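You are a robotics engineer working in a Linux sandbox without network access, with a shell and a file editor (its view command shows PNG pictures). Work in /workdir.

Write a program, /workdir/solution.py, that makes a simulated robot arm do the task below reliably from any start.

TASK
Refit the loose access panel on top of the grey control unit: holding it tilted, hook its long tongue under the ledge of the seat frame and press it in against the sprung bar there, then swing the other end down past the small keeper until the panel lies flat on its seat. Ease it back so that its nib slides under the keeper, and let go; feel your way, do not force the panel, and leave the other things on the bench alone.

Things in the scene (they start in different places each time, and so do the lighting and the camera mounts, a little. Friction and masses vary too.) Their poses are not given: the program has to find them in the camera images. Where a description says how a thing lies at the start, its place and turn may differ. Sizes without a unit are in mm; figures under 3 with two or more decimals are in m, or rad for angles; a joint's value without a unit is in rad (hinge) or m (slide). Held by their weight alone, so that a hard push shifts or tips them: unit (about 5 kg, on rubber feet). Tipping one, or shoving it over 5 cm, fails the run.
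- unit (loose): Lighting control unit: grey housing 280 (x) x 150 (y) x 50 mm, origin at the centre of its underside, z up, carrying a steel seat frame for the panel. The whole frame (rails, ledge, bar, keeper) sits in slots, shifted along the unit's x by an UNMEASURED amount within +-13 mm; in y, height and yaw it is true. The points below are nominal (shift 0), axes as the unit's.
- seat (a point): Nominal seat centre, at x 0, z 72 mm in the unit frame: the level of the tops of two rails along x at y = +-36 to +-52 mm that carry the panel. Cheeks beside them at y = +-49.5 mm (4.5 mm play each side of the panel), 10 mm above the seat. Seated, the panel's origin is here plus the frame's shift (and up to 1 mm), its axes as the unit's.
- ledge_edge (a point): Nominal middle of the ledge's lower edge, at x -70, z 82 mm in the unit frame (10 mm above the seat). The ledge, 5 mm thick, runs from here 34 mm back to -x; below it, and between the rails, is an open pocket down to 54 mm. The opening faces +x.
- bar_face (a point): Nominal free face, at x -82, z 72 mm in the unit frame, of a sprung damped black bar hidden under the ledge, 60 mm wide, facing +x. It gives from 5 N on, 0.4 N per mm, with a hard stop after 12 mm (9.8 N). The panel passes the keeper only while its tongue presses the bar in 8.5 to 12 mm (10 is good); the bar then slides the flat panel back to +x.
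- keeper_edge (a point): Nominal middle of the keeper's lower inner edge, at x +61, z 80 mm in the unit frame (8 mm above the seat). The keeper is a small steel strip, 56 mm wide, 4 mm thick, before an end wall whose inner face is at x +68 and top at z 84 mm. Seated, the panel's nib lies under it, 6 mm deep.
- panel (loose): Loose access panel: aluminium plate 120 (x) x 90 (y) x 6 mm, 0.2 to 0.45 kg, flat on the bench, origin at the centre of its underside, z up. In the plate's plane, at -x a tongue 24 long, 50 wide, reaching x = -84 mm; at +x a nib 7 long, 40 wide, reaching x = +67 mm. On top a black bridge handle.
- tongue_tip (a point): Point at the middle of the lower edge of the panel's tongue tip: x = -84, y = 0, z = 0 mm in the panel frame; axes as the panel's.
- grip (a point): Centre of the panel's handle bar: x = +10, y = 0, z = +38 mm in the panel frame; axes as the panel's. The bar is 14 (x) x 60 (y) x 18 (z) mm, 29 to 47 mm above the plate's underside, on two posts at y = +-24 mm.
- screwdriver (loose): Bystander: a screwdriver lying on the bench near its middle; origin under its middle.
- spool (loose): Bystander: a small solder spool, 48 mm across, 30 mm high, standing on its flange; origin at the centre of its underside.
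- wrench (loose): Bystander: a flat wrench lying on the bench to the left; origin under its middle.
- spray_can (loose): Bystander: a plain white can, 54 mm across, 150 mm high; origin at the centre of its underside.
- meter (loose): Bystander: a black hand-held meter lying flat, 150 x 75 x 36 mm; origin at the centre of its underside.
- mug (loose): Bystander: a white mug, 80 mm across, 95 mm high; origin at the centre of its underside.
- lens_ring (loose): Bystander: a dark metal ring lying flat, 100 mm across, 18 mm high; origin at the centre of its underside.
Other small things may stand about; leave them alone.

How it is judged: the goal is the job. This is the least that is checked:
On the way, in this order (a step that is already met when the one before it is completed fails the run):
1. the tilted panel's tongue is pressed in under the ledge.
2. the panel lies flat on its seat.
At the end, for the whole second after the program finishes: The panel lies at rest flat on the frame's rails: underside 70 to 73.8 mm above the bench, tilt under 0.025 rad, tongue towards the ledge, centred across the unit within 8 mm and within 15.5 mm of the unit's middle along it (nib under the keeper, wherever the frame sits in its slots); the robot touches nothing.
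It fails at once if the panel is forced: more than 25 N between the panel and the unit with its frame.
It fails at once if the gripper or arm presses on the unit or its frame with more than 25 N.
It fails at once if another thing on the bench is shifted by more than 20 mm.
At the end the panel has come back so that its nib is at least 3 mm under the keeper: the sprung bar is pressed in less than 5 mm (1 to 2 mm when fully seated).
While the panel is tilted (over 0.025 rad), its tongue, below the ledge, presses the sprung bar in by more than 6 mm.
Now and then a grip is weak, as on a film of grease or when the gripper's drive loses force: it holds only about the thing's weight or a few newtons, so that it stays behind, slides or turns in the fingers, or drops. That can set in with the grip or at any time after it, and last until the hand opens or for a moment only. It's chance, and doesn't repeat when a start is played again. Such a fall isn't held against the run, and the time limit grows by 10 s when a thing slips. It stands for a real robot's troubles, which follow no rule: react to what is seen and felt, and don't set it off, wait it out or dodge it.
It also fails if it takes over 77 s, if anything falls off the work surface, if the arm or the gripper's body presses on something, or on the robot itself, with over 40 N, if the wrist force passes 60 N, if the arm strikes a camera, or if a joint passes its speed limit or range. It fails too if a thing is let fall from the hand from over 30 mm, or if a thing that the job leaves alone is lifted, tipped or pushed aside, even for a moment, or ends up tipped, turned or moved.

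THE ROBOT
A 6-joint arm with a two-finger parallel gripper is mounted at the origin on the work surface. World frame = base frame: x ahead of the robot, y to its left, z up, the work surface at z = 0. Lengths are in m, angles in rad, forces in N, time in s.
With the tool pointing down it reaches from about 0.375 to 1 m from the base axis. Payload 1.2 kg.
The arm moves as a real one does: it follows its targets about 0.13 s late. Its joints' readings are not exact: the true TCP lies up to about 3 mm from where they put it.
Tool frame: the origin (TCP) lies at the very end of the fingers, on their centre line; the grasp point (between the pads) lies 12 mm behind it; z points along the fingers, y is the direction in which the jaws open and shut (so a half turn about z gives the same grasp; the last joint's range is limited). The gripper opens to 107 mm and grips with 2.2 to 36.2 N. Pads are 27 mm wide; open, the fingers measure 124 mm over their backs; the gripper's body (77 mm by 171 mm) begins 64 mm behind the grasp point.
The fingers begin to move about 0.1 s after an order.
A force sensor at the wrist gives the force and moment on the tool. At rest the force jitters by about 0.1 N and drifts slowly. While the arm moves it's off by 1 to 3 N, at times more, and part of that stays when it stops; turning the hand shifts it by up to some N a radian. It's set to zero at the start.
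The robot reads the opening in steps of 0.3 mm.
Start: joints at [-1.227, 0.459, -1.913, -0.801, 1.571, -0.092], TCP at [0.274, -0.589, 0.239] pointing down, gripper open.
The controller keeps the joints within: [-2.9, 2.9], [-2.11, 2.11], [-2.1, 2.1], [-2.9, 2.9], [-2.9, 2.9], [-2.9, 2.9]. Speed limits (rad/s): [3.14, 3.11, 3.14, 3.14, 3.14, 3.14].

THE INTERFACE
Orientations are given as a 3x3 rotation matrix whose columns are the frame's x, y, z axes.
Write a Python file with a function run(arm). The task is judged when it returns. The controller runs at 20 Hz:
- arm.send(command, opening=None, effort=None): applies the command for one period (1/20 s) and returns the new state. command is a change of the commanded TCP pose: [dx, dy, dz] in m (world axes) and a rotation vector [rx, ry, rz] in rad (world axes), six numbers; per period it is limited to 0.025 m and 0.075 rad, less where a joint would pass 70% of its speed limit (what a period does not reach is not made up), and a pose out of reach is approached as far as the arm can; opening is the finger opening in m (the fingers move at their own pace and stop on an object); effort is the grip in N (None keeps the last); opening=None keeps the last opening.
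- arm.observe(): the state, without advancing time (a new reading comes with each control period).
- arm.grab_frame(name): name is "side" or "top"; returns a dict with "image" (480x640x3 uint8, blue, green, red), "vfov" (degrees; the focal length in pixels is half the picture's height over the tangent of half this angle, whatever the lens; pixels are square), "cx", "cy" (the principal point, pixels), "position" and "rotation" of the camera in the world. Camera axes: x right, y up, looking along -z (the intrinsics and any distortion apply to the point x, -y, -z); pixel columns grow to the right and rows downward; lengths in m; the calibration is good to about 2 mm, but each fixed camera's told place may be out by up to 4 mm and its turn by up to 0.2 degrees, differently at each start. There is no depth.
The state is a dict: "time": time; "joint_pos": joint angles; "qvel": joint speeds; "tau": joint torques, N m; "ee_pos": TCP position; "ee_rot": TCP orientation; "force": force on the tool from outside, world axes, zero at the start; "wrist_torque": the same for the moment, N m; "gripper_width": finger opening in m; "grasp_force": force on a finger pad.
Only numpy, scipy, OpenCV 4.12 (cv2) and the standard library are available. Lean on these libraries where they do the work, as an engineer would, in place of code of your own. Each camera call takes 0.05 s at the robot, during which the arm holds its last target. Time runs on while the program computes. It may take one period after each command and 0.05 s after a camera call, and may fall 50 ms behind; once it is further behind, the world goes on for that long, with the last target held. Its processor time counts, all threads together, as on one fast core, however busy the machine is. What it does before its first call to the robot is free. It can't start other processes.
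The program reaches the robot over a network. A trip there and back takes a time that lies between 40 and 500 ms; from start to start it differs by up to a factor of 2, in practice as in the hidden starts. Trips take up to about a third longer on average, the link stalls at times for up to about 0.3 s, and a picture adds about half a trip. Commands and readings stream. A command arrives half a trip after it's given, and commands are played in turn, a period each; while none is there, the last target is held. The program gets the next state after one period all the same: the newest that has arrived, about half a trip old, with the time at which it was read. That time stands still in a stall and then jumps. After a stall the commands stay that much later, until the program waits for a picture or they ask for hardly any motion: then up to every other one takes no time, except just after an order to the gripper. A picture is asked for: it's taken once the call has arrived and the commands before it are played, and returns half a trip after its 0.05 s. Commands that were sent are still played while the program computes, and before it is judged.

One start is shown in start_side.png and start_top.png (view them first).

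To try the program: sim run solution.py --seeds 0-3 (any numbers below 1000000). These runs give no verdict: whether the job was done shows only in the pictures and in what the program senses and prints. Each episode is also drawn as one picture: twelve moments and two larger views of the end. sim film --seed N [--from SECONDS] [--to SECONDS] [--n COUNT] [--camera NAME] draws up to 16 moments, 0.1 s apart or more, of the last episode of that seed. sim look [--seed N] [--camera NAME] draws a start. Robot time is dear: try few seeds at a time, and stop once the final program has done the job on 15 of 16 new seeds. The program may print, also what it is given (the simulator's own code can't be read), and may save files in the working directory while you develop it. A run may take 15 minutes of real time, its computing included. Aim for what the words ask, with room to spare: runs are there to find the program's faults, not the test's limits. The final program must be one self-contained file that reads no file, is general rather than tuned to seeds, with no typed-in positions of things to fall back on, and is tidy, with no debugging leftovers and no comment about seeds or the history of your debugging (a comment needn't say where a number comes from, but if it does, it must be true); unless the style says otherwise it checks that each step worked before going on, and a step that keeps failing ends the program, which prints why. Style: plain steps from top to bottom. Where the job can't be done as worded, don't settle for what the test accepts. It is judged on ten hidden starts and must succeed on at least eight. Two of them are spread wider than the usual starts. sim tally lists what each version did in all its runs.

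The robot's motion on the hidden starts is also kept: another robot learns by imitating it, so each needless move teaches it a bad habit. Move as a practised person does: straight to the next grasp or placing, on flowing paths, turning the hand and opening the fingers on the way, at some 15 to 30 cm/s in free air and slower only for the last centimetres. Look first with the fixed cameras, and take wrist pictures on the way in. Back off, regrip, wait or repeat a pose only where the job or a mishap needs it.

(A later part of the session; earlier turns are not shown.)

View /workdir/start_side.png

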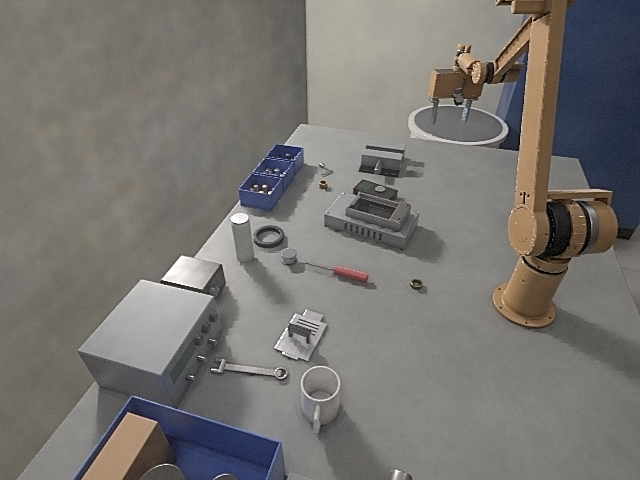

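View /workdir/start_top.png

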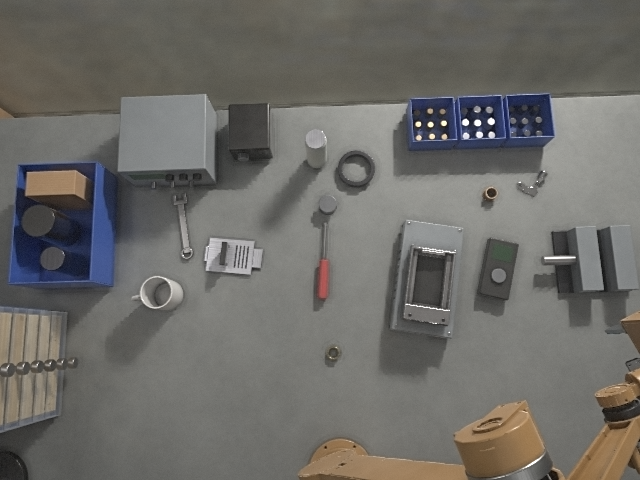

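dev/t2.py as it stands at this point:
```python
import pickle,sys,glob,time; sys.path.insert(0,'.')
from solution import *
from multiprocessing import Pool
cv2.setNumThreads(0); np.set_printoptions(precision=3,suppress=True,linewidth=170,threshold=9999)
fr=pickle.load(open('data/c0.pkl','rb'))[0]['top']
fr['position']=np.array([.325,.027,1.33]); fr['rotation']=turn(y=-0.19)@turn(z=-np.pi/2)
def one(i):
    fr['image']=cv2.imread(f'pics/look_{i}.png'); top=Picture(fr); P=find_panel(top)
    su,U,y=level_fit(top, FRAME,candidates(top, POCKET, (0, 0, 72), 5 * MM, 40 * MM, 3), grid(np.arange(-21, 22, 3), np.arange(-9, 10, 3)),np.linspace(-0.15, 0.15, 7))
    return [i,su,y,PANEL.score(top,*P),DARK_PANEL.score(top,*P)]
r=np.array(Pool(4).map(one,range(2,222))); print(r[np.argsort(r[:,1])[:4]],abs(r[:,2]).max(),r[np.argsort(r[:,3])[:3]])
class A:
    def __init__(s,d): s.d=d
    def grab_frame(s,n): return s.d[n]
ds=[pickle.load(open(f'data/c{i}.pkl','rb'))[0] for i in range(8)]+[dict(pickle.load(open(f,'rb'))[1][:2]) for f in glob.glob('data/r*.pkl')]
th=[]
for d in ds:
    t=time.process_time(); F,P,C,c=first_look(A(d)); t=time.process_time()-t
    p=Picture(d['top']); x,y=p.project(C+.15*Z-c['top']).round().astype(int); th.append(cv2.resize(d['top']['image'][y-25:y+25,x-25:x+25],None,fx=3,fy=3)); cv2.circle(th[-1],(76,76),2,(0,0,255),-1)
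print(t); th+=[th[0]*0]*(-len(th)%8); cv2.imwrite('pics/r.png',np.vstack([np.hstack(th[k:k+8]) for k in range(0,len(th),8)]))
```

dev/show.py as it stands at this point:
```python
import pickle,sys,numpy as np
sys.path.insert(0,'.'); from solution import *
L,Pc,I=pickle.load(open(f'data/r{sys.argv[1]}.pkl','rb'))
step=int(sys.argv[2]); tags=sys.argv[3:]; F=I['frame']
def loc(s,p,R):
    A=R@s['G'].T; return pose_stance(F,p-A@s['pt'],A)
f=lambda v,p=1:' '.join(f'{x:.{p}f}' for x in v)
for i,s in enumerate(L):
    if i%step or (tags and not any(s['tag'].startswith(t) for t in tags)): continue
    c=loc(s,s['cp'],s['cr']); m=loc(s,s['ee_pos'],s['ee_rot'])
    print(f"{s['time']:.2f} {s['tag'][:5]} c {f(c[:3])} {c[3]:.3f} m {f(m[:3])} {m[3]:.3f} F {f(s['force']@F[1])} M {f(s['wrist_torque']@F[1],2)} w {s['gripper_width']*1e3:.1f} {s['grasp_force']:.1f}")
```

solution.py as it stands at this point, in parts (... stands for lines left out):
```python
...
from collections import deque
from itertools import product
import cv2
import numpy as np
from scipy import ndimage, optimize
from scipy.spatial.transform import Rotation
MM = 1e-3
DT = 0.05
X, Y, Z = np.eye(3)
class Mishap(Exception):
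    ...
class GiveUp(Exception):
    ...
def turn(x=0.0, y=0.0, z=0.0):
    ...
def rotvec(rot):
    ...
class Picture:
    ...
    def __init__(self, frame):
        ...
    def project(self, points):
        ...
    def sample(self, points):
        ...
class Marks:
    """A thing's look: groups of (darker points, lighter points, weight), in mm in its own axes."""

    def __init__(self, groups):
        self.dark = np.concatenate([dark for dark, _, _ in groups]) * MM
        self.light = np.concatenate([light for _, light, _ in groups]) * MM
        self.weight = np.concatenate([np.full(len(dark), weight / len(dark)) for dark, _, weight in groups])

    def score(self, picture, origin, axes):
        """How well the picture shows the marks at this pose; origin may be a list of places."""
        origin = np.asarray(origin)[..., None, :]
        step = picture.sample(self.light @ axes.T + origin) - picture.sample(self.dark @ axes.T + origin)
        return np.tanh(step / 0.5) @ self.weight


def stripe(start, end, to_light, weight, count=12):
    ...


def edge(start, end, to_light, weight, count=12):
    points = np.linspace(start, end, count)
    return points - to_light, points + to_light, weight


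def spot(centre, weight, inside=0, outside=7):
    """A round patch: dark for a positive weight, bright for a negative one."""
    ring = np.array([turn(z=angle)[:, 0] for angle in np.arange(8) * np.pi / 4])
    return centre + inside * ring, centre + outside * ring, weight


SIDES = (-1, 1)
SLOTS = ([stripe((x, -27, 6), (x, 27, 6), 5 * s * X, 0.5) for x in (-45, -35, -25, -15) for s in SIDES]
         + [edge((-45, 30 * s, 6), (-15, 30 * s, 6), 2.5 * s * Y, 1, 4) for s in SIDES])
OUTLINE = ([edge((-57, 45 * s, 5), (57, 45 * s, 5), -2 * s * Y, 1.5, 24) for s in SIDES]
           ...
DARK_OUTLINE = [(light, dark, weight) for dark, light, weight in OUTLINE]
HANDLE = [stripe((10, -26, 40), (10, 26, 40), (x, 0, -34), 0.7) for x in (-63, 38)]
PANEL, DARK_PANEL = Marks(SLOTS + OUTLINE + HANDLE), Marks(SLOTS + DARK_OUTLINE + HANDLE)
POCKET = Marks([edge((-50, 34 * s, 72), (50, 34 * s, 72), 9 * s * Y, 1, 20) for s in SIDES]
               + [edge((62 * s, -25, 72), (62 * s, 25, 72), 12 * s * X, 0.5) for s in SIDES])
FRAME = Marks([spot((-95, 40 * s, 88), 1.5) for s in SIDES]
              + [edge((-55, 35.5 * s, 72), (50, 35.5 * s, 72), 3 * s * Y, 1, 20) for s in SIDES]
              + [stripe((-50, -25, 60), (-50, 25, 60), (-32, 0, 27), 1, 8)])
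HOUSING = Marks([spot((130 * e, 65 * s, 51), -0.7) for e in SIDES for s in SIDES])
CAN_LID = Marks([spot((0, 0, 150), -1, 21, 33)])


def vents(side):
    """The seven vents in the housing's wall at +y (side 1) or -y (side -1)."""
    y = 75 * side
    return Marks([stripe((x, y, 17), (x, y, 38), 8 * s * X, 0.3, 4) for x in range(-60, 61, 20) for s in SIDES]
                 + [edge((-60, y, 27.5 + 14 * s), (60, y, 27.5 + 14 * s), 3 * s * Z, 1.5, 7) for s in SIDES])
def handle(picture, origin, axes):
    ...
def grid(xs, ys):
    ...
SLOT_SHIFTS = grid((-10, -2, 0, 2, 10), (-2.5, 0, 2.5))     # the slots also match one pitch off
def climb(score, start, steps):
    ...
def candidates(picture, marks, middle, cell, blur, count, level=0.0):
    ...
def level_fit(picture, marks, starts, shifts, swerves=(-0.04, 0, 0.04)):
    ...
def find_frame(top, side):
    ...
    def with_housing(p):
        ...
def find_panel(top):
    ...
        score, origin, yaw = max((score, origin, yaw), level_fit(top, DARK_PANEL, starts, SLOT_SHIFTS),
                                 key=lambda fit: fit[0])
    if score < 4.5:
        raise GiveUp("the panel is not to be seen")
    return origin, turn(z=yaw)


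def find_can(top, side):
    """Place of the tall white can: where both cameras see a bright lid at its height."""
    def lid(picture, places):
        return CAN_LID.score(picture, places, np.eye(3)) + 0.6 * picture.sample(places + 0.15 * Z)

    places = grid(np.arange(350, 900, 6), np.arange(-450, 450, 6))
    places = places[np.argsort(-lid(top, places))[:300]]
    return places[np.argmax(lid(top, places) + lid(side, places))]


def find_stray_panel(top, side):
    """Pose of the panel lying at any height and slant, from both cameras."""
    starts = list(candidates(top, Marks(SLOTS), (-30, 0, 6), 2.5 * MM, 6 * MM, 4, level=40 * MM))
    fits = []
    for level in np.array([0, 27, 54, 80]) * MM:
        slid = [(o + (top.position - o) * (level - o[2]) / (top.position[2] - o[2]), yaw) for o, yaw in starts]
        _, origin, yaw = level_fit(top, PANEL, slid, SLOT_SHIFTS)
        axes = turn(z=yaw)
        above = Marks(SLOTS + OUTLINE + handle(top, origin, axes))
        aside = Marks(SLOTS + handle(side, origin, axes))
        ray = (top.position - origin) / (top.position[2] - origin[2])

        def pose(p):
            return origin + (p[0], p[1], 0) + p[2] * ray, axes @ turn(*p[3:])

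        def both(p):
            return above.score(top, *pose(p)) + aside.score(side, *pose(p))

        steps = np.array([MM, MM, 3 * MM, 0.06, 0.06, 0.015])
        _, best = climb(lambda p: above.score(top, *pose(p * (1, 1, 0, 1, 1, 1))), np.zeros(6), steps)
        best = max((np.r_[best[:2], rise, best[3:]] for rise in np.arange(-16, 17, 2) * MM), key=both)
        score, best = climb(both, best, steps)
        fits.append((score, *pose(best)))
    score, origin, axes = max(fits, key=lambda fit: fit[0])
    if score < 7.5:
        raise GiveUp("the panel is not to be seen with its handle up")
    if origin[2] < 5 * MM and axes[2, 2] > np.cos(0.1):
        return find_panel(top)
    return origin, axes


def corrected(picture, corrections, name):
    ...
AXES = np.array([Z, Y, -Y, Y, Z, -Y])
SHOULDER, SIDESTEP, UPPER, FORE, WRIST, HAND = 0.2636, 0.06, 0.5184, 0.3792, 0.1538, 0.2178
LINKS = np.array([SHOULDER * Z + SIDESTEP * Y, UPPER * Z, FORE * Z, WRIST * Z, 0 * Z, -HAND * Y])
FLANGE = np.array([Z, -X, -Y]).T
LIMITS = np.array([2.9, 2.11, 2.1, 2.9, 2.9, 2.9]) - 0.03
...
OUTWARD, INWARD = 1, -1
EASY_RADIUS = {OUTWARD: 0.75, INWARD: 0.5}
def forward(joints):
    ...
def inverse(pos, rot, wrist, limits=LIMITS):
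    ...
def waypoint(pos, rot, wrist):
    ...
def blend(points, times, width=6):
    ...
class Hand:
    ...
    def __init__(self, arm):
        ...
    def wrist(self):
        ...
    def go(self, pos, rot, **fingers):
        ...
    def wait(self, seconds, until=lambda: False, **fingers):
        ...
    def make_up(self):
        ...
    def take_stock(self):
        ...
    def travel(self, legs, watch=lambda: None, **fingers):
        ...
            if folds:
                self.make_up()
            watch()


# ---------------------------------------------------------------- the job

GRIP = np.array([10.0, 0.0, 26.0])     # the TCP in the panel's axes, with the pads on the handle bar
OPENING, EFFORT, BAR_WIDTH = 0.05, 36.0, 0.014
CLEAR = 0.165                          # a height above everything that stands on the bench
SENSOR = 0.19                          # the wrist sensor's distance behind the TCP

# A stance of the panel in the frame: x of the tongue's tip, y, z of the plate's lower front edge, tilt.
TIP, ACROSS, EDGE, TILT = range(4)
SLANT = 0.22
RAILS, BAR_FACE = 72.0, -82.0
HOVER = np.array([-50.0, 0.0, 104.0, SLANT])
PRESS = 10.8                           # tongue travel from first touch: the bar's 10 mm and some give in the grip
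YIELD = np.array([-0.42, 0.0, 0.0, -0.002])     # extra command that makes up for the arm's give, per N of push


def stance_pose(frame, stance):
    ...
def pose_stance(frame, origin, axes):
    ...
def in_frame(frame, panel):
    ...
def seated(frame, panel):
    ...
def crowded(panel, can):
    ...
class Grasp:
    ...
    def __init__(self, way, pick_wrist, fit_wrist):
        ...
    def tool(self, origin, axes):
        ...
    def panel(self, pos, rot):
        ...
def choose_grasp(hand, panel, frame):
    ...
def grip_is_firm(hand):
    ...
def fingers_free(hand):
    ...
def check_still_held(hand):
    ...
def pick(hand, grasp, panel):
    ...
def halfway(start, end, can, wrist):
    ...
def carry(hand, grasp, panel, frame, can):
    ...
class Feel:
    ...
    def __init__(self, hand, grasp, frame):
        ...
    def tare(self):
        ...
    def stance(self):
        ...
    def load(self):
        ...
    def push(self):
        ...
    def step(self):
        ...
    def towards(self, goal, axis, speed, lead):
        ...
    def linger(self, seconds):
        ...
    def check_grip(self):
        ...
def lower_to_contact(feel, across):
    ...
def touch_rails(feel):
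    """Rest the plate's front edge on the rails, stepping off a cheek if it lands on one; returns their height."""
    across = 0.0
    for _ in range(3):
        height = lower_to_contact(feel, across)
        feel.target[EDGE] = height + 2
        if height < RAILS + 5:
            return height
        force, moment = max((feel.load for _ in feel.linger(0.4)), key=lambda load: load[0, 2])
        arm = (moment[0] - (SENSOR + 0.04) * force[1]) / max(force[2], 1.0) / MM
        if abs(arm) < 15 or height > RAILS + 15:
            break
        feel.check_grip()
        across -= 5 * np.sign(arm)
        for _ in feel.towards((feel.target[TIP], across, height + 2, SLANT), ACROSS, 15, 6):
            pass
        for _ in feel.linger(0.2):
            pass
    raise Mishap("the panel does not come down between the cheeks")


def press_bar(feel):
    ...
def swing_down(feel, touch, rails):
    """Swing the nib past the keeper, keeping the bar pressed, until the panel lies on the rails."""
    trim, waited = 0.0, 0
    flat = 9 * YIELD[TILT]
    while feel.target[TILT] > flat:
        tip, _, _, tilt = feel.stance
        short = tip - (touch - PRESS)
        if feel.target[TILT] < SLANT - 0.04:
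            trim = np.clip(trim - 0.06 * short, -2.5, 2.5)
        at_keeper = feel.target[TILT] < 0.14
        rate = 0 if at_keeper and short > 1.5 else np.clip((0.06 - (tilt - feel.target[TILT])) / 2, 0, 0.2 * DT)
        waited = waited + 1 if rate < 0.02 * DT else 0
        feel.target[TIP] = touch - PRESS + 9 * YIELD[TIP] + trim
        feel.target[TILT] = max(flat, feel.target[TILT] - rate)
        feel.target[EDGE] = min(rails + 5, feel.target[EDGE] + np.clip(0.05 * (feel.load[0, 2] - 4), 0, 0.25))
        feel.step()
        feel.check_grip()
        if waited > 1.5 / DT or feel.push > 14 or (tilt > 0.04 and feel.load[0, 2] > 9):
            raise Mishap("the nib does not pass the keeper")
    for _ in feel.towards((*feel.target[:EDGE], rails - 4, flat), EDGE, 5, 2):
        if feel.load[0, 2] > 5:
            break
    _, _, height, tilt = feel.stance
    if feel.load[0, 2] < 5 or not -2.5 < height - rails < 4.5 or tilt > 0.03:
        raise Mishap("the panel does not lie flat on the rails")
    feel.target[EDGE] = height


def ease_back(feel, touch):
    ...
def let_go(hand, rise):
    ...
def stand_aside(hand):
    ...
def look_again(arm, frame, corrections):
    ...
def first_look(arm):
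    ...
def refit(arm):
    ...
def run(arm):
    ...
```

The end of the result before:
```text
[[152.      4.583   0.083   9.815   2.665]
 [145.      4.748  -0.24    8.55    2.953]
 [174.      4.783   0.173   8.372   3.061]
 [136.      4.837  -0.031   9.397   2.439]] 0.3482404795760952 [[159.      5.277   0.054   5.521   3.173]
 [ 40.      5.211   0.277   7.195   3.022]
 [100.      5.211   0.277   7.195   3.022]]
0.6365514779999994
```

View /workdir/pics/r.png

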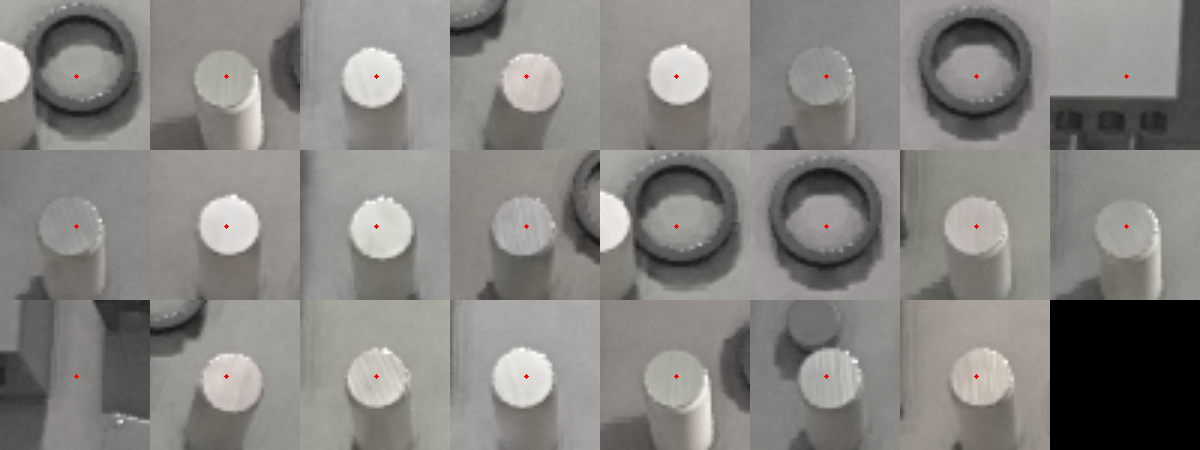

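```bash
cd /workdir; python3 - <<'E'
exec(open('/workdir/dev/ed.py').read())
a=s.index("def find_can("); b=s.index("def find_stray_panel")
rep(s[a:b],'''def find_can(top, side):
    """Place of the tall white can: a bright lid seen from above, on bright upright sides seen from the side."""
    places = grid(np.arange(350, 900, 5), np.arange(-450, 450, 5))
    places = places[np.argsort(-CAN_LID.score(top, places, np.eye(3), 0.15))[:1500]]
    across = np.cross(places - side.position, Z)
    across = (across / np.linalg.norm(across, axis=1, keepdims=True))[:, None]
    spine = places[:, None] + np.linspace(0.02 * Z, 0.14 * Z, 8)
    sides = [np.tanh((side.sample(spine + 0.02 * s * across) - side.sample(spine + 0.035 * s * across)) / 0.15).mean(1)
             for s in SIDES]
    white = np.median(side.sample(spine), axis=1)
    return places[np.argmax(2 * CAN_LID.score(top, places, np.eye(3), 0.15) + np.abs(sides).sum(0) + white)]


''')
rep("def score(self, picture, origin, axes):","def score(self, picture, origin, axes, contrast=0.5):")
rep("np.tanh(step / 0.5)","np.tanh(step / contrast)")
E
sed -i 's/^r=np.array(Pool.*//' dev/t2.py; python3 dev/t2.py
```

View /workdir/pics/r.png

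```text
0.6071326369999994
```

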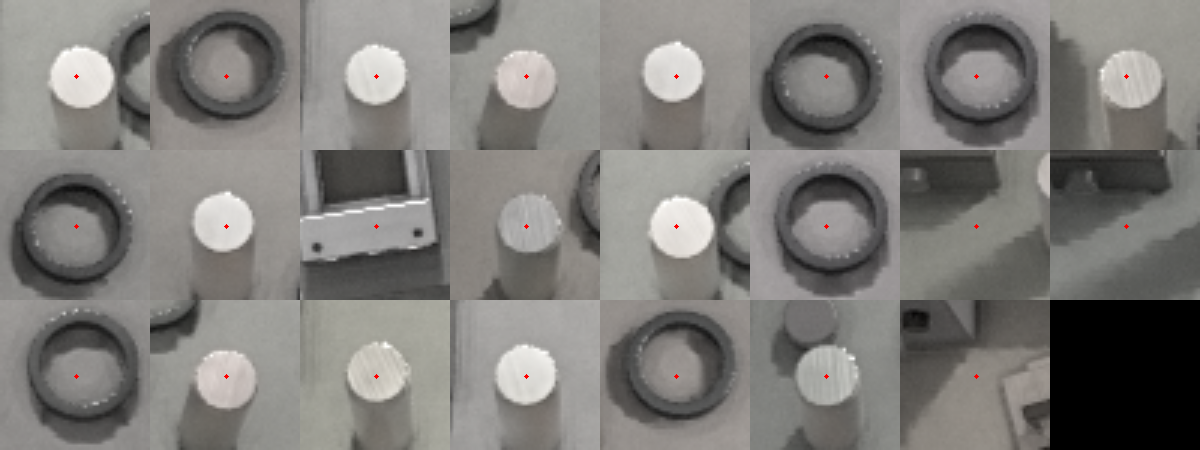

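```bash
cd /workdir; python3 - <<'E'
exec(open('/workdir/dev/ed.py').read())
a=s.index("def find_can("); b=s.index("def find_stray_panel")
rep(s[a:b],'''def find_can(top, side):
    """Place of the tall can: a circle of its size at its height from above, with its outline from the side."""
    def outlined(picture, centres, outward):
        core, inner, outer = (picture.sample(centres + radius * MM * outward) for radius in (12, 22, 31))
        return (np.tanh(abs(inner - outer) / 0.1) - 0.7 * np.tanh(abs(core - inner) / 0.2)).mean(-1)

    cell, corner = 2 * MM, np.array([0.35, -0.45, 0.15])
    plan = top.sample(corner + cell * np.moveaxis(np.mgrid[:280, :450, :1], 0, -1)[:, :, 0])
    circles = cv2.HoughCircles(cv2.convertScaleAbs(plan - 3.2, alpha=100), cv2.HOUGH_GRADIENT, 1, 10,
                               param1=30, param2=8, minRadius=12, maxRadius=15)
    if circles is None:
        raise GiveUp("the top picture shows nothing round where the can should be")
    ring = np.array([turn(z=angle)[:, 0] for angle in np.arange(20) * np.pi / 10])
    scores = {}
    for j, i, _ in circles[0, :40]:
        lids = corner + cell * np.array([i, j, 0]) + grid((-3, 0, 3), (-3, 0, 3))[:, None]
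        across = np.cross(lids[0, 0] - side.position, Z)
        across = np.repeat(np.outer(SIDES, across / np.linalg.norm(across)), 8, axis=0)
        spine = lids - np.tile(np.linspace(0.01 * Z, 0.13 * Z, 8), (2, 1))
        scores[tuple(lids.mean(0)[0])] = (outlined(top, lids, ring).max()
                                          + (outlined(side, lids, ring) + outlined(side, spine, across)).max())
    return np.array(max(scores, key=scores.get)) * (1, 1, 0)


''')
rep("def score(self, picture, origin, axes, contrast=0.5):","def score(self, picture, origin, axes):")
rep("np.tanh(step / contrast)","np.tanh(step / 0.5)")
rep('''CAN_LID = Marks([spot((0, 0, 150), -1, 21, 33)])
''','')
rep('''def spot(centre, weight, inside=0, outside=7):
    """A round patch: dark for a positive weight, bright for a negative one."""
    ring = np.array([turn(z=angle)[:, 0] for angle in np.arange(8) * np.pi / 4])
    return centre + inside * ring, centre + outside * ring, weight
''','''def circle(count):
    angles = np.linspace(0, 2 * np.pi, count, endpoint=False)
    return np.c_[np.cos(angles), np.sin(angles), np.zeros(count)]


def spot(centre, weight):
    """A screw head: dark for a positive weight, bright for a negative one."""
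    return np.tile(centre, (8, 1)), centre + 7 * circle(8), weight
''')
rep("    ring = np.array([turn(z=angle)[:, 0] for angle in np.arange(20) * np.pi / 10])\n    scores = {}","    ring, scores = circle(20), {}")
E
sed -n '/^HOUSING/,/^def vents/p' solution.py; python3 dev/t2.py
```

View /workdir/pics/r.png

```text
HOUSING = Marks([spot((130 * e, 65 * s, 51), -0.7) for e in SIDES for s in SIDES])


def vents(side):
0.5641901600000008
```

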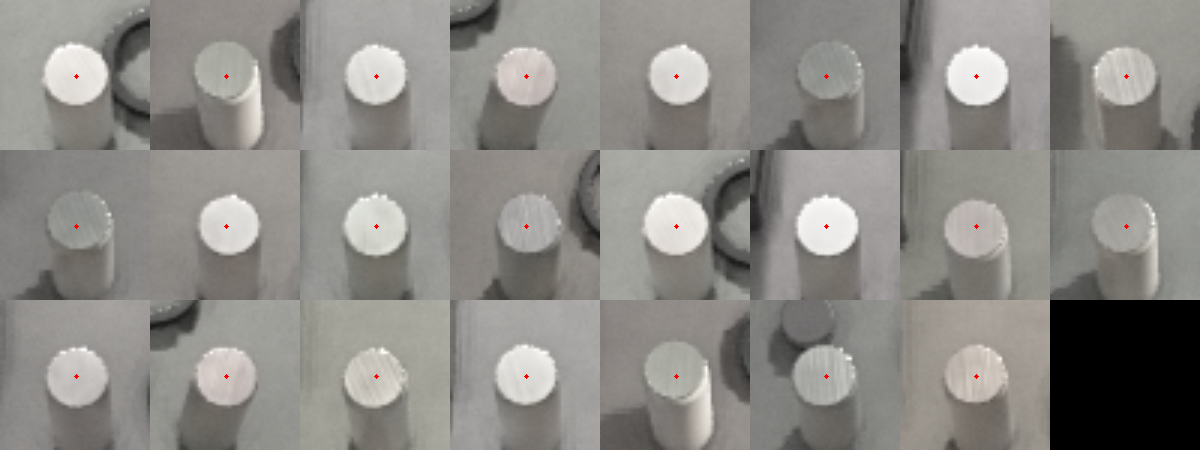

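```bash
cd /workdir; cat solution.py dev/wrap.py > dev/t.py; sim run dev/t.py --seeds 146,243,223,242,197,161 2>&1 | grep -v drawn; mk(){ (cat solution.py dev/wrap.py dev/fault.py; echo "$2") > dev/$1.py; }
mk f1 "FAULT=('carry',34,0,3)"; sim run dev/f1.py --seeds 12-13; ls -t pics | head -8
```

```text
seed 146: ran (19.07 s, 0.3 s of it while the program computed)
  peaks (forces smoothed over 0.04 s; joint_speed as a share of its limit): {'wrist_N': 11.07, 'joint_speed': 0.43}
  printed:
    The panel is seated.
    U[0.59  0.188] P[ 0.634 -0.307] yaw -0.22 gap[-9. -4.] can[0.757 0.005] | w-1,-1 | pt[-0.2 27.2] | lower=72.2 | press=-79.8 | swing[-90.995   0.448  73.081  -0.007] push 10.8 | ease_[-83.237   0.453  73.093  -0.004] push 6.8
    log 634307
seed 243: ran (20.57 s, 0.33 s of it while the program computed)
  peaks (forces smoothed over 0.04 s; joint_speed as a share of its limit): {'wrist_N': 12.18, 'joint_speed': 0.32}
  printed:
    The panel is seated.
    U[ 0.643 -0.121] P[0.636 0.294] yaw 1.90 gap[ 8. -5.] can[0.761 0.037] | w-1,-1 | pt[-0.3 27.1] | lower=72.2 | press=-82.8 | swing[-93.801  -0.263  72.844  -0.006] push 10.9 | ease_[-86.869  -0.397  72.933  -0.004] push 6.7
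    log 636294
seed 223: ran (21.93 s, 0.3 s of it while the program computed)
  peaks (forces smoothed over 0.04 s; joint_speed as a share of its limit): {'wrist_N': 13.72, 'joint_speed': 0.33}
  printed:
    The panel is seated.
    U[ 0.473 -0.253] P[0.696 0.159] yaw -0.93 gap[ 0. -1.] can[0.791 0.051] | w-1,-1 | pt[ 0.3 27.3] | lower=72.5 | press=-83.2 | swing[-94.187  -0.561  73.502  -0.006] push 11.0 | ease_[-87.197  -0.632  73.428  -0.005] push 6.8
    log 696159
seed 242: ran (21.62 s, 0.33 s of it while the program computed)
  peaks (forces smoothed over 0.04 s; joint_speed as a share of its limit): {'wrist_N': 11.32, 'joint_speed': 0.26}
  printed:
    The panel is seated.
    U[ 0.645 -0.168] P[0.413 0.307] yaw 1.67 gap[ 0. -3.] can[0.775 0.075] | w-1,-1 | pt[ 0.1 26.9] | lower=71.3 | press=-83.7 | swing[-94.938  -0.561  72.147  -0.006] push 11.0 | ease_[-87.62   -0.774  72.32   -0.004] push 7.1
    log 413307
seed 197: ran (19.47 s, 0.33 s of it while the program computed)
  peaks (forces smoothed over 0.04 s; joint_speed as a share of its limit): {'wrist_N': 11.02, 'joint_speed': 0.33}
  printed:
    The panel is seated.
    U[0.602 0.082] P[ 0.574 -0.267] yaw -1.58 gap[ 7. -4.] can[0.811 0.067] | w-1,-1 | pt[ 0.1 26.9] | lower=72.0 | press=-82.9 | swing[-94.121  -0.794  72.776  -0.006] push 10.6 | ease_[-86.787  -0.813  72.883  -0.004] push 7.1
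    log 574267
seed 161: ran (19.94 s, 0.29 s of it while the program computed)
  peaks (forces smoothed over 0.04 s; joint_speed as a share of its limit): {'wrist_N': 11.53, 'joint_speed': 0.4}
  printed:
    The panel is seated.
    U[ 0.562 -0.303] P[0.487 0.118] yaw -1.33 gap[ 2. -1.] can[0.773 0.085] | w-1,-1 | pt[-0.  26.9] | lower=73.2 | press=-86.1 | swing[-97.179  -0.265  76.326  -0.005] push 11.4 | ease_[-89.968  -0.48   76.529  -0.004] push 7.2
    log 487118
6 run
seed 12: ran (30.96 s, 0.74 s of it while the program computed)
  peaks (forces smoothed over 0.04 s; joint_speed as a share of its limit): {'wrist_N': 11.55, 'joint_speed': 0.31}
  printed:
    9.7 s: the panel slipped out of the fingers; looking again
    The panel is seated.
    U[ 0.596 -0.19 ] P[0.626 0.268] yaw 0.26 gap[3. 0.] can[0.777 0.081] | w-1,-1 | pt[ 0.5 27.1] | stray[ 0.613 -0.005  0.   ] [0.   0.   0.15] st[-98.85 183.78   0.     0.  ] | w-1,-1 | pt[-0.3 25.9] | lower=71.9 | press=-84.4 | swing[-95.643  -0.464  72.666  -0.007] push 10.7 | ease_[-87.609  -0.614  72.645  -0.004] push 6.8
    log 626268
seed 13: ran (31.22 s, 0.78 s of it while the program computed)
  peaks (forces smoothed over 0.04 s; joint_speed as a share of its limit): {'wrist_N': 12.87, 'joint_speed': 0.31}
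  printed:
    8.8 s: the panel slipped out of the fingers; looking again
    The panel is seated.
    U[ 0.533 -0.061] P[0.606 0.269] yaw 1.11 gap[-5. -1.] can[0.715 0.069] | w-1,-1 | pt[ 0.2 27. ] | stray[0.556 0.071 0.   ] [0.   0.   0.05] st[-78.73 134.02   0.     0.  ] | w-1,-1 | pt[-0.  26.1] | lower=71.8 | press=-83.5 | swing[-94.626  -0.564  72.841  -0.007] push 11.1 | ease_[-87.159  -0.631  72.694  -0.005] push 6.8
    log 606269
seed 12 drawn, picture: /workdir/pics/film_35_12.png
seed 13 drawn, picture: /workdir/pics/film_35_13.png
2 run
film_35_13.png
film_35_12.png
film_33_243.png
film_33_242.png
film_33_223.png
film_33_197.png
film_33_161.png
film_33_146.png
```

```bash
cd /workdir; python3 dev/show.py 487118 2 | awk '$1>5.0 && $1<6.4 || $1>11.1' | head -90; mk(){ (cat solution.py dev/wrap.py; echo "$2") > dev/$1.py; }
for c in "f1 1 -1" "f2 -1 1"; do set -- $c; mk $1 "
_cg=choose_grasp
def choose_grasp(*a):
    global product
    old=product; product=lambda s,a,b: old(s,($2,),($3,))
    try: return _cg(*a)
    finally: product=old"; done; sim run dev/f1.py --seeds 223,146; sim run dev/f2.py --seeds 242
```

```text
5.03 pick c -161.8 404.8 116.0 0.004 m -138.4 377.6 134.7 0.083 F 2.7 -4.1 0.3 M 0.09 0.09 -0.10 w 50.0 0.0
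5.12 pick c -162.8 406.1 95.8 -0.000 m -152.3 394.1 131.9 0.037 F 2.1 -4.1 0.9 M 0.06 0.09 -0.11 w 50.0 0.0
5.22 pick c -163.2 406.0 74.6 -0.000 m -158.7 401.9 121.3 0.014 F 3.1 -4.0 0.9 M 0.04 0.04 -0.11 w 50.0 0.0
5.33 pick c -163.8 405.9 55.0 -0.000 m -161.7 404.8 100.9 0.003 F 3.8 -4.6 0.3 M 0.02 0.02 -0.11 w 50.0 0.0
5.42 pick c -164.3 405.8 37.9 -0.000 m -163.1 405.2 81.6 -0.000 F 3.9 -4.5 0.5 M 0.01 0.01 -0.11 w 50.0 0.0
5.52 pick c -164.6 405.7 23.7 -0.000 m -164.3 405.4 61.6 -0.002 F 3.8 -4.9 0.2 M 0.00 0.02 -0.12 w 50.0 0.0
5.62 pick c -164.7 405.7 12.9 -0.000 m -165.0 405.4 42.3 -0.002 F 4.3 -4.4 0.5 M -0.00 0.01 -0.11 w 50.0 0.0
5.72 pick c -164.8 405.6 5.6 -0.000 m -165.3 405.6 27.5 -0.002 F 2.6 -4.4 -0.5 M 0.01 0.02 -0.10 w 50.0 0.0
5.82 pick c -164.9 405.6 1.8 -0.000 m -165.3 405.8 17.0 -0.002 F 3.5 -4.6 0.0 M 0.01 0.02 -0.11 w 50.0 0.0
5.92 pick c -164.9 405.6 0.3 -0.000 m -165.2 405.9 8.2 -0.001 F 3.4 -4.6 -0.6 M 0.01 0.02 -0.11 w 50.0 0.0
6.03 pick c -164.9 405.6 0.0 -0.000 m -165.1 405.9 3.6 -0.000 F 3.2 -4.8 0.1 M 0.01 0.01 -0.11 w 50.0 0.0
6.12 pick c -164.9 405.6 0.0 -0.000 m -165.0 405.9 1.8 0.000 F 3.0 -5.2 -0.2 M -0.00 0.01 -0.11 w 50.0 0.0
6.22 pick c -164.9 405.6 0.0 -0.000 m -164.9 405.9 1.2 0.000 F 3.0 -4.5 0.3 M -0.01 0.02 -0.11 w 50.0 0.0
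6.32 pick c -164.9 405.6 0.0 -0.000 m -164.9 405.9 1.1 0.000 F 2.5 -4.7 0.1 M 0.00 0.02 -0.11 w 40.1 0.0
11.12 lower c -56.7 0.0 79.6 0.220 m -55.9 -0.0 81.4 0.220 F 1.4 -0.7 -3.7 M 0.01 0.29 -0.04 w 13.9 36.0
11.22 lower c -57.0 -0.0 78.7 0.220 m -56.2 -0.0 80.5 0.220 F 1.4 -0.7 -4.0 M 0.01 0.30 -0.04 w 13.9 36.0
11.32 lower c -57.3 -0.0 77.8 0.220 m -56.5 -0.0 79.5 0.220 F 1.3 -0.9 -3.6 M 0.02 0.30 -0.03 w 13.9 36.0
11.42 lower c -57.6 -0.0 76.9 0.220 m -56.8 -0.0 78.7 0.220 F 1.2 -0.9 -3.5 M 0.02 0.29 -0.04 w 13.9 36.0
11.48 lower c -57.9 0.0 76.0 0.220 m -57.0 -0.0 78.1 0.220 F 1.2 -1.1 -3.8 M 0.02 0.30 -0.03 w 13.9 36.0
11.62 lower c -58.2 0.0 75.1 0.220 m -57.4 -0.0 76.8 0.220 F 1.4 -0.5 -4.1 M 0.01 0.30 -0.03 w 13.9 36.0
11.72 lower c -58.4 0.0 74.2 0.220 m -57.6 -0.0 76.1 0.220 F 1.4 -0.9 -3.8 M 0.02 0.29 -0.04 w 13.9 36.0
11.82 lower c -58.7 -0.0 73.3 0.220 m -57.9 -0.0 75.2 0.220 F 1.5 -0.5 -3.8 M 0.02 0.29 -0.04 w 13.9 36.0
11.92 lower c -59.0 -0.0 72.4 0.220 m -58.2 -0.0 74.3 0.220 F 1.2 -1.0 -2.7 M -0.00 0.27 -0.03 w 13.9 36.0
12.03 lower c -59.3 -0.0 71.5 0.220 m -58.5 0.0 73.5 0.220 F 1.3 -1.0 -2.1 M 0.03 0.29 -0.04 w 13.9 36.0
12.12 press c -60.4 -0.0 75.2 0.220 m -58.6 -0.0 73.0 0.220 F 2.1 -0.8 0.7 M 0.01 0.16 -0.04 w 13.9 36.0
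12.22 press c -62.4 0.0 75.2 0.220 m -58.8 -0.0 72.5 0.221 F 2.6 -0.7 2.6 M 0.01 0.09 -0.03 w 13.9 36.0
12.32 press c -64.4 0.0 75.2 0.220 m -59.9 0.1 72.6 0.219 F 2.2 -0.9 1.3 M -0.02 0.13 -0.02 w 13.9 36.0
12.41 press c -66.3 -0.0 75.2 0.220 m -61.6 0.1 73.4 0.219 F 1.7 -0.8 -2.0 M 0.02 0.24 -0.03 w 13.9 36.0
12.52 press c -68.2 0.0 75.2 0.220 m -63.9 0.1 73.8 0.218 F 1.2 -1.1 -3.5 M 0.02 0.30 -0.04 w 13.9 36.0
12.62 press c -70.2 0.0 75.2 0.220 m -65.9 -0.0 74.1 0.219 F 1.4 -1.0 -3.6 M 0.02 0.29 -0.04 w 13.9 36.0
12.72 press c -72.2 -0.0 75.2 0.220 m -67.6 -0.0 74.4 0.219 F 1.8 -0.9 -3.4 M 0.03 0.29 -0.04 w 13.9 36.0
12.82 press c -74.0 0.0 75.2 0.220 m -69.6 -0.0 74.6 0.219 F 1.6 -0.8 -3.4 M 0.02 0.29 -0.04 w 13.9 36.0
12.92 press c -76.0 -0.0 75.2 0.220 m -71.4 -0.0 74.8 0.220 F 1.5 -0.9 -3.3 M 0.02 0.30 -0.04 w 13.9 36.0
13.02 press c -77.8 -0.0 75.2 0.220 m -73.2 -0.0 74.9 0.220 F 1.7 -1.1 -3.9 M 0.02 0.29 -0.05 w 13.9 36.0
13.12 press c -79.7 -0.0 75.2 0.220 m -75.1 -0.0 74.9 0.220 F 1.6 -0.9 -4.0 M 0.02 0.30 -0.05 w 13.9 36.0
13.22 press c -81.6 -0.0 75.2 0.220 m -77.2 -0.0 74.9 0.220 F 1.2 -1.1 -3.9 M 0.02 0.29 -0.04 w 13.9 36.0
13.32 press c -83.6 -0.0 75.2 0.220 m -79.0 -0.0 74.9 0.220 F 1.4 -0.8 -3.7 M 0.02 0.30 -0.04 w 13.9 36.0
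13.42 press c -85.5 -0.0 75.2 0.220 m -80.7 -0.0 74.9 0.220 F 1.4 -0.9 -3.5 M 0.02 0.30 -0.04 w 13.9 36.0
13.52 press c -87.3 0.0 75.2 0.220 m -82.7 -0.0 74.9 0.220 F 1.6 -0.6 -3.6 M 0.02 0.29 -0.05 w 13.9 36.0
13.62 press c -89.2 -0.0 75.2 0.220 m -84.8 -0.0 75.0 0.220 F 1.2 -0.8 -4.1 M 0.02 0.30 -0.05 w 13.9 36.0
13.72 press c -91.1 -0.0 75.2 0.220 m -86.0 0.0 74.9 0.221 F 3.9 -1.0 -3.0 M 0.02 -0.28 -0.01 w 13.9 36.0
13.82 press c -92.5 0.0 75.2 0.220 m -86.6 0.0 75.2 0.225 F 7.8 -0.2 -1.5 M 0.07 -1.05 -0.00 w 13.9 36.0
13.93 press c -93.7 0.0 75.2 0.220 m -88.2 0.0 75.4 0.226 F 7.8 -0.7 -1.5 M 0.04 -1.19 0.00 w 13.9 36.0
14.03 press c -95.1 -0.0 75.2 0.220 m -89.5 0.0 75.4 0.226 F 8.6 -0.5 -1.6 M 0.04 -1.28 0.00 w 13.9 36.0
14.12 press c -96.4 0.0 75.2 0.220 m -90.6 0.1 75.4 0.227 F 8.8 -0.3 -1.1 M 0.04 -1.35 -0.00 w 13.9 36.0
14.22 press c -97.6 -0.0 75.2 0.220 m -91.8 0.1 75.4 0.227 F 9.0 -0.3 -0.3 M 0.05 -1.49 0.01 w 13.9 36.0
14.31 press c -98.7 0.0 75.2 0.220 m -92.7 0.1 75.5 0.228 F 9.3 -0.5 -0.9 M 0.05 -1.53 0.01 w 13.9 36.0
14.43 press c -99.8 -0.0 75.2 0.220 m -94.0 0.2 75.6 0.228 F 10.2 0.0 0.0 M 0.08 -1.67 0.01 w 13.9 36.0
14.53 press c -100.7 0.0 75.2 0.220 m -94.9 0.2 75.6 0.229 F 10.5 -0.1 -0.1 M 0.08 -1.74 0.01 w 13.9 36.0
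14.62 swing c -100.7 -0.0 75.2 0.200 m -95.9 0.2 75.6 0.229 F 10.9 -0.2 0.1 M 0.08 -1.83 0.01 w 13.9 36.0
14.72 swing c -100.7 -0.0 75.2 0.180 m -96.7 0.1 75.9 0.229 F 10.6 0.2 -1.0 M 0.14 -1.77 0.03 w 13.9 36.0
14.82 swing c -100.7 -0.0 75.2 0.169 m -97.4 -0.3 77.0 0.218 F 9.8 -0.3 -0.3 M 0.14 -1.74 0.01 w 13.9 36.0
14.93 swing c -100.6 0.0 75.2 0.155 m -97.2 -0.4 76.9 0.199 F 11.1 0.2 2.6 M 0.13 -2.04 0.02 w 13.9 36.0
15.03 swing c -100.6 0.0 75.5 0.140 m -96.8 -0.3 76.5 0.186 F 12.6 -0.2 2.8 M 0.08 -2.17 0.01 w 13.9 36.0
15.12 swing c -100.6 -0.0 75.7 0.126 m -96.8 -0.4 76.8 0.174 F 11.3 -0.0 1.5 M 0.12 -2.12 0.02 w 13.9 36.0
15.21 swing c -100.7 -0.0 75.8 0.113 m -96.8 -0.4 76.9 0.160 F 11.6 -0.4 1.5 M 0.10 -2.15 0.03 w 13.9 36.0
15.32 swing c -100.7 -0.0 76.0 0.099 m -96.8 -0.4 76.9 0.145 F 12.1 -0.3 1.7 M 0.07 -2.19 0.02 w 13.9 36.0
15.43 swing c -100.7 -0.0 76.1 0.085 m -96.9 -0.4 77.0 0.130 F 11.9 -0.5 1.3 M 0.06 -2.20 0.02 w 13.9 36.0
15.53 swing c -100.7 -0.0 76.2 0.071 m -96.9 -0.4 77.1 0.116 F 11.7 -0.5 0.5 M 0.05 -2.20 0.01 w 13.9 36.0
15.62 swing c -100.7 -0.0 76.2 0.056 m -97.0 -0.4 77.1 0.104 F 12.1 -1.1 0.9 M 0.03 -2.21 0.02 w 13.9 36.0
15.72 swing c -100.7 -0.0 76.3 0.043 m -97.0 -0.4 77.2 0.088 F 12.5 -1.0 0.2 M 0.01 -2.23 0.02 w 13.9 36.0
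15.82 swing c -100.7 0.0 76.3 0.028 m -97.1 -0.4 77.2 0.074 F 12.8 -0.7 0.8 M 0.00 -2.25 0.03 w 13.9 36.0
15.92 swing c -100.6 -0.0 76.4 0.014 m -97.1 -0.4 77.2 0.061 F 12.6 -0.5 0.6 M 0.00 -2.25 0.04 w 13.9 36.0
16.02 swing c -100.6 -0.0 76.4 0.001 m -97.1 -0.4 77.2 0.046 F 12.7 -0.8 -0.1 M -0.01 -2.27 0.05 w 13.9 36.0
16.12 swing c -100.6 0.0 76.4 -0.014 m -97.1 -0.4 77.2 0.032 F 12.6 -1.1 0.8 M -0.01 -2.29 0.05 w 13.9 36.0
16.23 swing c -100.6 -0.0 76.2 -0.018 m -97.2 -0.4 77.2 0.018 F 12.6 -0.9 0.7 M -0.00 -2.30 0.05 w 13.9 36.0
16.32 swing c -100.6 -0.0 75.7 -0.018 m -97.2 -0.4 77.1 0.004 F 12.8 -0.7 0.4 M -0.03 -2.34 0.05 w 13.9 36.0
16.43 swing c -100.6 -0.0 75.2 -0.018 m -97.1 -0.3 76.4 -0.004 F 13.2 -1.3 0.5 M -0.08 -2.35 0.08 w 13.9 36.0
16.52 ease_ c -99.8 0.0 76.3 -0.017 m -97.2 -0.3 76.3 -0.006 F 13.4 -0.8 1.1 M -0.04 -2.32 0.09 w 13.9 36.0
16.62 ease_ c -98.2 0.0 76.3 -0.016 m -97.2 -0.3 76.3 -0.006 F 13.4 -0.7 1.4 M -0.02 -2.34 0.09 w 13.9 36.0
16.73 ease_ c -96.6 -0.0 76.3 -0.015 m -97.1 -0.3 76.6 -0.007 F 10.7 -0.9 -1.6 M 0.01 -1.88 0.07 w 13.9 36.0
16.81 ease_ c -95.0 0.0 76.3 -0.014 m -96.3 -0.4 76.7 -0.006 F 10.4 -0.7 -2.4 M 0.07 -1.84 0.05 w 13.9 36.0
16.93 ease_ c -93.4 -0.0 76.3 -0.013 m -94.7 -0.4 76.7 -0.006 F 10.3 -0.7 -2.5 M 0.06 -1.69 0.05 w 13.9 36.0
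17.02 ease_ c -91.8 -0.0 76.3 -0.012 m -93.4 -0.4 76.6 -0.006 F 9.1 -0.3 -2.6 M 0.06 -1.59 0.05 w 13.9 36.0
17.12 ease_ c -90.4 0.0 76.3 -0.011 m -91.9 -0.5 76.6 -0.005 F 8.8 -0.8 -3.0 M 0.06 -1.49 0.04 w 13.9 36.0
17.23 ease_ c -89.7 -0.0 76.3 -0.010 m -90.5 -0.5 76.5 -0.004 F 8.0 -0.2 -3.4 M 0.06 -1.39 0.04 w 13.9 36.0
17.32 let_g c -89.7 -0.0 76.3 -0.010 m -89.2 -0.5 76.5 -0.004 F 7.9 -0.5 -3.1 M 0.06 -1.31 0.04 w 13.9 36.0
17.42 let_g c -89.7 -0.0 76.3 -0.010 m -88.4 -0.5 76.4 -0.003 F 7.8 -0.6 -3.2 M 0.05 -1.30 0.05 w 13.9 36.0
17.52 let_g c -89.7 -0.0 76.3 -0.010 m -88.5 -0.4 76.8 -0.005 F 4.5 -0.5 -2.1 M 0.06 -0.61 -0.02 w 16.2 1.7
17.62 let_g c -89.7 -0.0 76.3 -0.010 m -89.6 -0.4 77.7 -0.009 F 1.7 -0.8 -0.1 M -0.02 -0.00 -0.05 w 33.3 0.0
17.72 let_g c -89.7 -0.0 77.0 -0.010 m -89.7 -0.4 77.4 -0.010 F 1.9 -0.8 0.0 M 0.00 -0.00 -0.05 w 47.2 0.0
17.82 let_g c -89.6 -0.0 79.7 -0.010 m -89.8 -0.3 76.9 -0.010 F 2.1 -0.8 -0.3 M -0.01 0.00 -0.06 w 49.8 0.0
17.92 let_g c -89.5 -0.1 86.1 -0.010 m -89.9 -0.3 76.8 -0.011 F 2.3 -0.8 -0.1 M -0.00 -0.00 -0.06 w 50.0 0.0
18.02 let_g c -89.3 -0.1 97.4 -0.010 m -90.3 -0.1 77.7 -0.012 F 2.1 -1.2 -0.2 M -0.00 -0.00 -0.05 w 50.0 0.0
18.12 let_g c -89.2 -0.2 112.0 -0.010 m -90.2 -0.0 82.8 -0.013 F 2.7 -1.0 -1.1 M -0.01 0.00 -0.05 w 50.0 0.0
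18.22 let_g c -89.2 -0.1 126.1 -0.010 m -89.8 -0.1 92.0 -0.013 F 1.9 -1.2 -0.6 M -0.01 -0.00 -0.06 w 50.0 0.0
18.32 let_g c -89.4 -0.1 135.8 -0.010 m -89.3 -0.2 107.1 -0.011 F 0.9 -0.9 -0.9 M -0.01 0.01 -0.05 w 50.0 0.0
18.43 let_g c -89.4 -0.0 140.3 -0.010 m -88.9 -0.3 121.9 -0.009 F 1.8 -0.5 0.5 M -0.01 -0.00 -0.05 w 50.0 0.0
18.52 let_g c -89.5 -0.0 141.3 -0.010 m -88.9 -0.3 133.1 -0.008 F 2.1 -0.5 0.3 M -0.00 -0.01 -0.04 w 50.0 0.0
seed 223: ran (23.85 s, 0.25 s of it while the program computed)
  peaks (forces smoothed over 0.04 s; joint_speed as a share of its limit): {'wrist_N': 13.11, 'joint_speed': 0.46}
  printed:
    The panel is seated.
    U[ 0.473 -0.253] P[0.696 0.159] yaw -0.93 gap[ 0. -1.] can[0.791 0.051] | w1,-1 | pt[ 0.2 27.3] | lower=72.3 | press=-83.1 | swing[-94.017  -0.537  73.445  -0.006] push 11.0 | ease_[-86.927  -0.594  73.524  -0.004] push 7.1
    log 696159
seed 146: ran (21.62 s, 0.29 s of it while the program computed)
  peaks (forces smoothed over 0.04 s; joint_speed as a share of its limit): {'wrist_N': 10.99, 'joint_speed': 0.27}
  printed:
    The panel is seated.
    U[0.59  0.188] P[ 0.634 -0.307] yaw -0.22 gap[-9. -4.] can[0.757 0.005] | w1,-1 | pt[-0.4 27.5] | lower=71.9 | press=-79.8 | swing[-91.005   0.189  72.951  -0.006] push 10.9 | ease_[-83.869   0.211  73.085  -0.004] push 7.4
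    log 634307
seed 146 drawn, picture: /workdir/pics/film_37_146.png
seed 223 drawn, picture: /workdir/pics/film_37_223.png
2 run
seed 242: ran (1.94 s, 0.23 s of it while the program computed)
  peaks (forces smoothed over 0.04 s; joint_speed as a share of its limit): {'wrist_N': 0.02, 'joint_speed': 0.0}
  printed:
    Stopped: the panel or the frame is out of the arm's reach.
    U[ 0.645 -0.168] P[0.413 0.307] yaw 1.67 gap[ 0. -3.] can[0.775 0.075]
    log 413307
1 run
```

```bash
cd /workdir; python3 - <<'E'
exec(open('/workdir/dev/ed.py').read())
rep("GRIP = np.array([10.0, 0.0, 26.0])","GRIP = np.array([10.0, 0.0, 23.0])")
rep("SLANT = 0.22","SLANT = 0.19")
rep("feel.target[TILT] < 0.14","feel.target[TILT] < 0.12")
rep("    feel.target[EDGE] = height\n","    feel.target[EDGE] = height - 0.5\n")
E
cat > dev/sweep.py <<'E'
import sys; sys.path.insert(0,'.')
from solution import *
from multiprocessing import Pool
np.set_printoptions(precision=3,suppress=True,linewidth=170)
Q0=np.array([-1.227, 0.459, -1.913, -0.801, 1.571, -0.092])
class Arm:
    def __init__(s): s.p,s.R=forward(Q0); s.w=.1; s.q=Q0; s.log=[]
    def observe(s): return dict(ee_pos=s.p,ee_rot=s.R,joint_pos=s.q,force=np.zeros(3),wrist_torque=np.zeros(3),gripper_width=s.w,grasp_force=36*(s.w<.02),time=0)
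    def send(s,c,opening=None,effort=None):
        s.p=s.p+c[:3]; s.R=Rotation.from_rotvec(c[3:]).as_matrix()@s.R
        if opening is not None: s.w=max(opening,.014)
        o=[inverse(s.p,s.R,w,np.inf) for w in(1,-1)]; q=min((j for j in o if j is not None),key=lambda j:abs(j-s.q).sum()); dq=abs(q-s.q).max(); s.q=q
        s.log.append((s.p,s.R,q,np.linalg.norm(c[:3]),np.linalg.norm(c[3:]),dq,s.w)); return s.observe()
body=np.array([(a*.0385,b*.0855,-.076) for a in SIDES for b in SIDES]+[(0,b*.035,0) for b in SIDES]+[(-.07,0,-.08)])
plate=np.array([(x,y,0) for x in(-.084,.067) for y in(-.045,.045)])
def one(i):
    r=np.random.default_rng(i); s=r.choice([-1,1])
    P=(np.array([r.uniform(.38,.72),s*r.uniform(.06,.36),0]),turn(z=r.uniform(-np.pi,np.pi))); U=(np.array([r.uniform(.38,.7),-s*r.uniform(.04,.36),0]),turn(z=r.uniform(-.55,.55)))
    a=Arm(); h=Hand(a)
    try:
        g=choose_grasp(h,P,U); pick(h,g,P); n=len(a.log); carry(h,g,P,U,np.array([.76,.03,0]))
        m=len(a.log)
        for st in((-64,7,72,SLANT),(-103,0,72,SLANT),(-103,0,72,-.018),(-80,-7,72,-.01),(-80,7,72,-.01)):
            if inverse(*g.tool(*stance_pose(U,st)),g.fit_wrist,LIMITS+.03) is None: return (i,'fitlimit',np.hypot(*U[0][:2]))
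    except Exception as e: return (i,str(e),np.hypot(*P[0][:2]),np.hypot(*U[0][:2]))
    L=a.log; low=1
    for k,(p,R,*_) in enumerate(L):
        pts=p+body@R.T
        if k>=n: o,A=g.panel(p,R); pts=np.r_[pts,o+plate@A.T]
        if np.linalg.norm((p-P[0])[:2])>.08 and np.linalg.norm((p-U[0])[:2])>.09: low=min(low,pts[:,2].min())
    return [i,low,max(l[3] for l in L),max(l[4] for l in L),np.percentile([l[5] for l in L],99),(np.abs([l[2] for l in L])-LIMITS-.03).max(),n*DT,(m-n)*DT,g.pick_wrist,g.fit_wrist]
res=Pool(4).map(one,range(400)); bad=[r for r in res if isinstance(r,tuple)]; ok=np.array([r for r in res if isinstance(r,list)])
print(len(bad),bad); print(ok.min(0),ok.max(0),np.median(ok,0),sep='\n'); print(np.sort(ok[:,1])[:30]); print(np.unique(ok[:,8:],axis=0,return_counts=True))
E
python3 dev/sweep.py | sed 's/np.float64//g'
```

```text
0 []
[ 0.     0.103  0.013  0.008  0.022 -0.187  2.8    2.3   -1.    -1.   ]
[399.      0.162   0.024   0.069   0.085  -0.023   6.6     8.1     1.      1.   ]
[199.5     0.15    0.018   0.068   0.051  -0.187   5.25    3.55   -1.     -1.   ]
[0.103 0.104 0.105 0.105 0.106 0.107 0.114 0.115 0.116 0.116 0.117 0.118 0.118 0.118 0.118 0.118 0.119 0.119 0.119 0.119 0.119 0.12  0.12  0.12  0.12  0.12  0.121 0.122
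 0.123 0.123]
(array([[-1., -1.],
       [-1.,  1.],
       [ 1., -1.],
       [ 1.,  1.]]), array([290,  28,  42,  40]))
```

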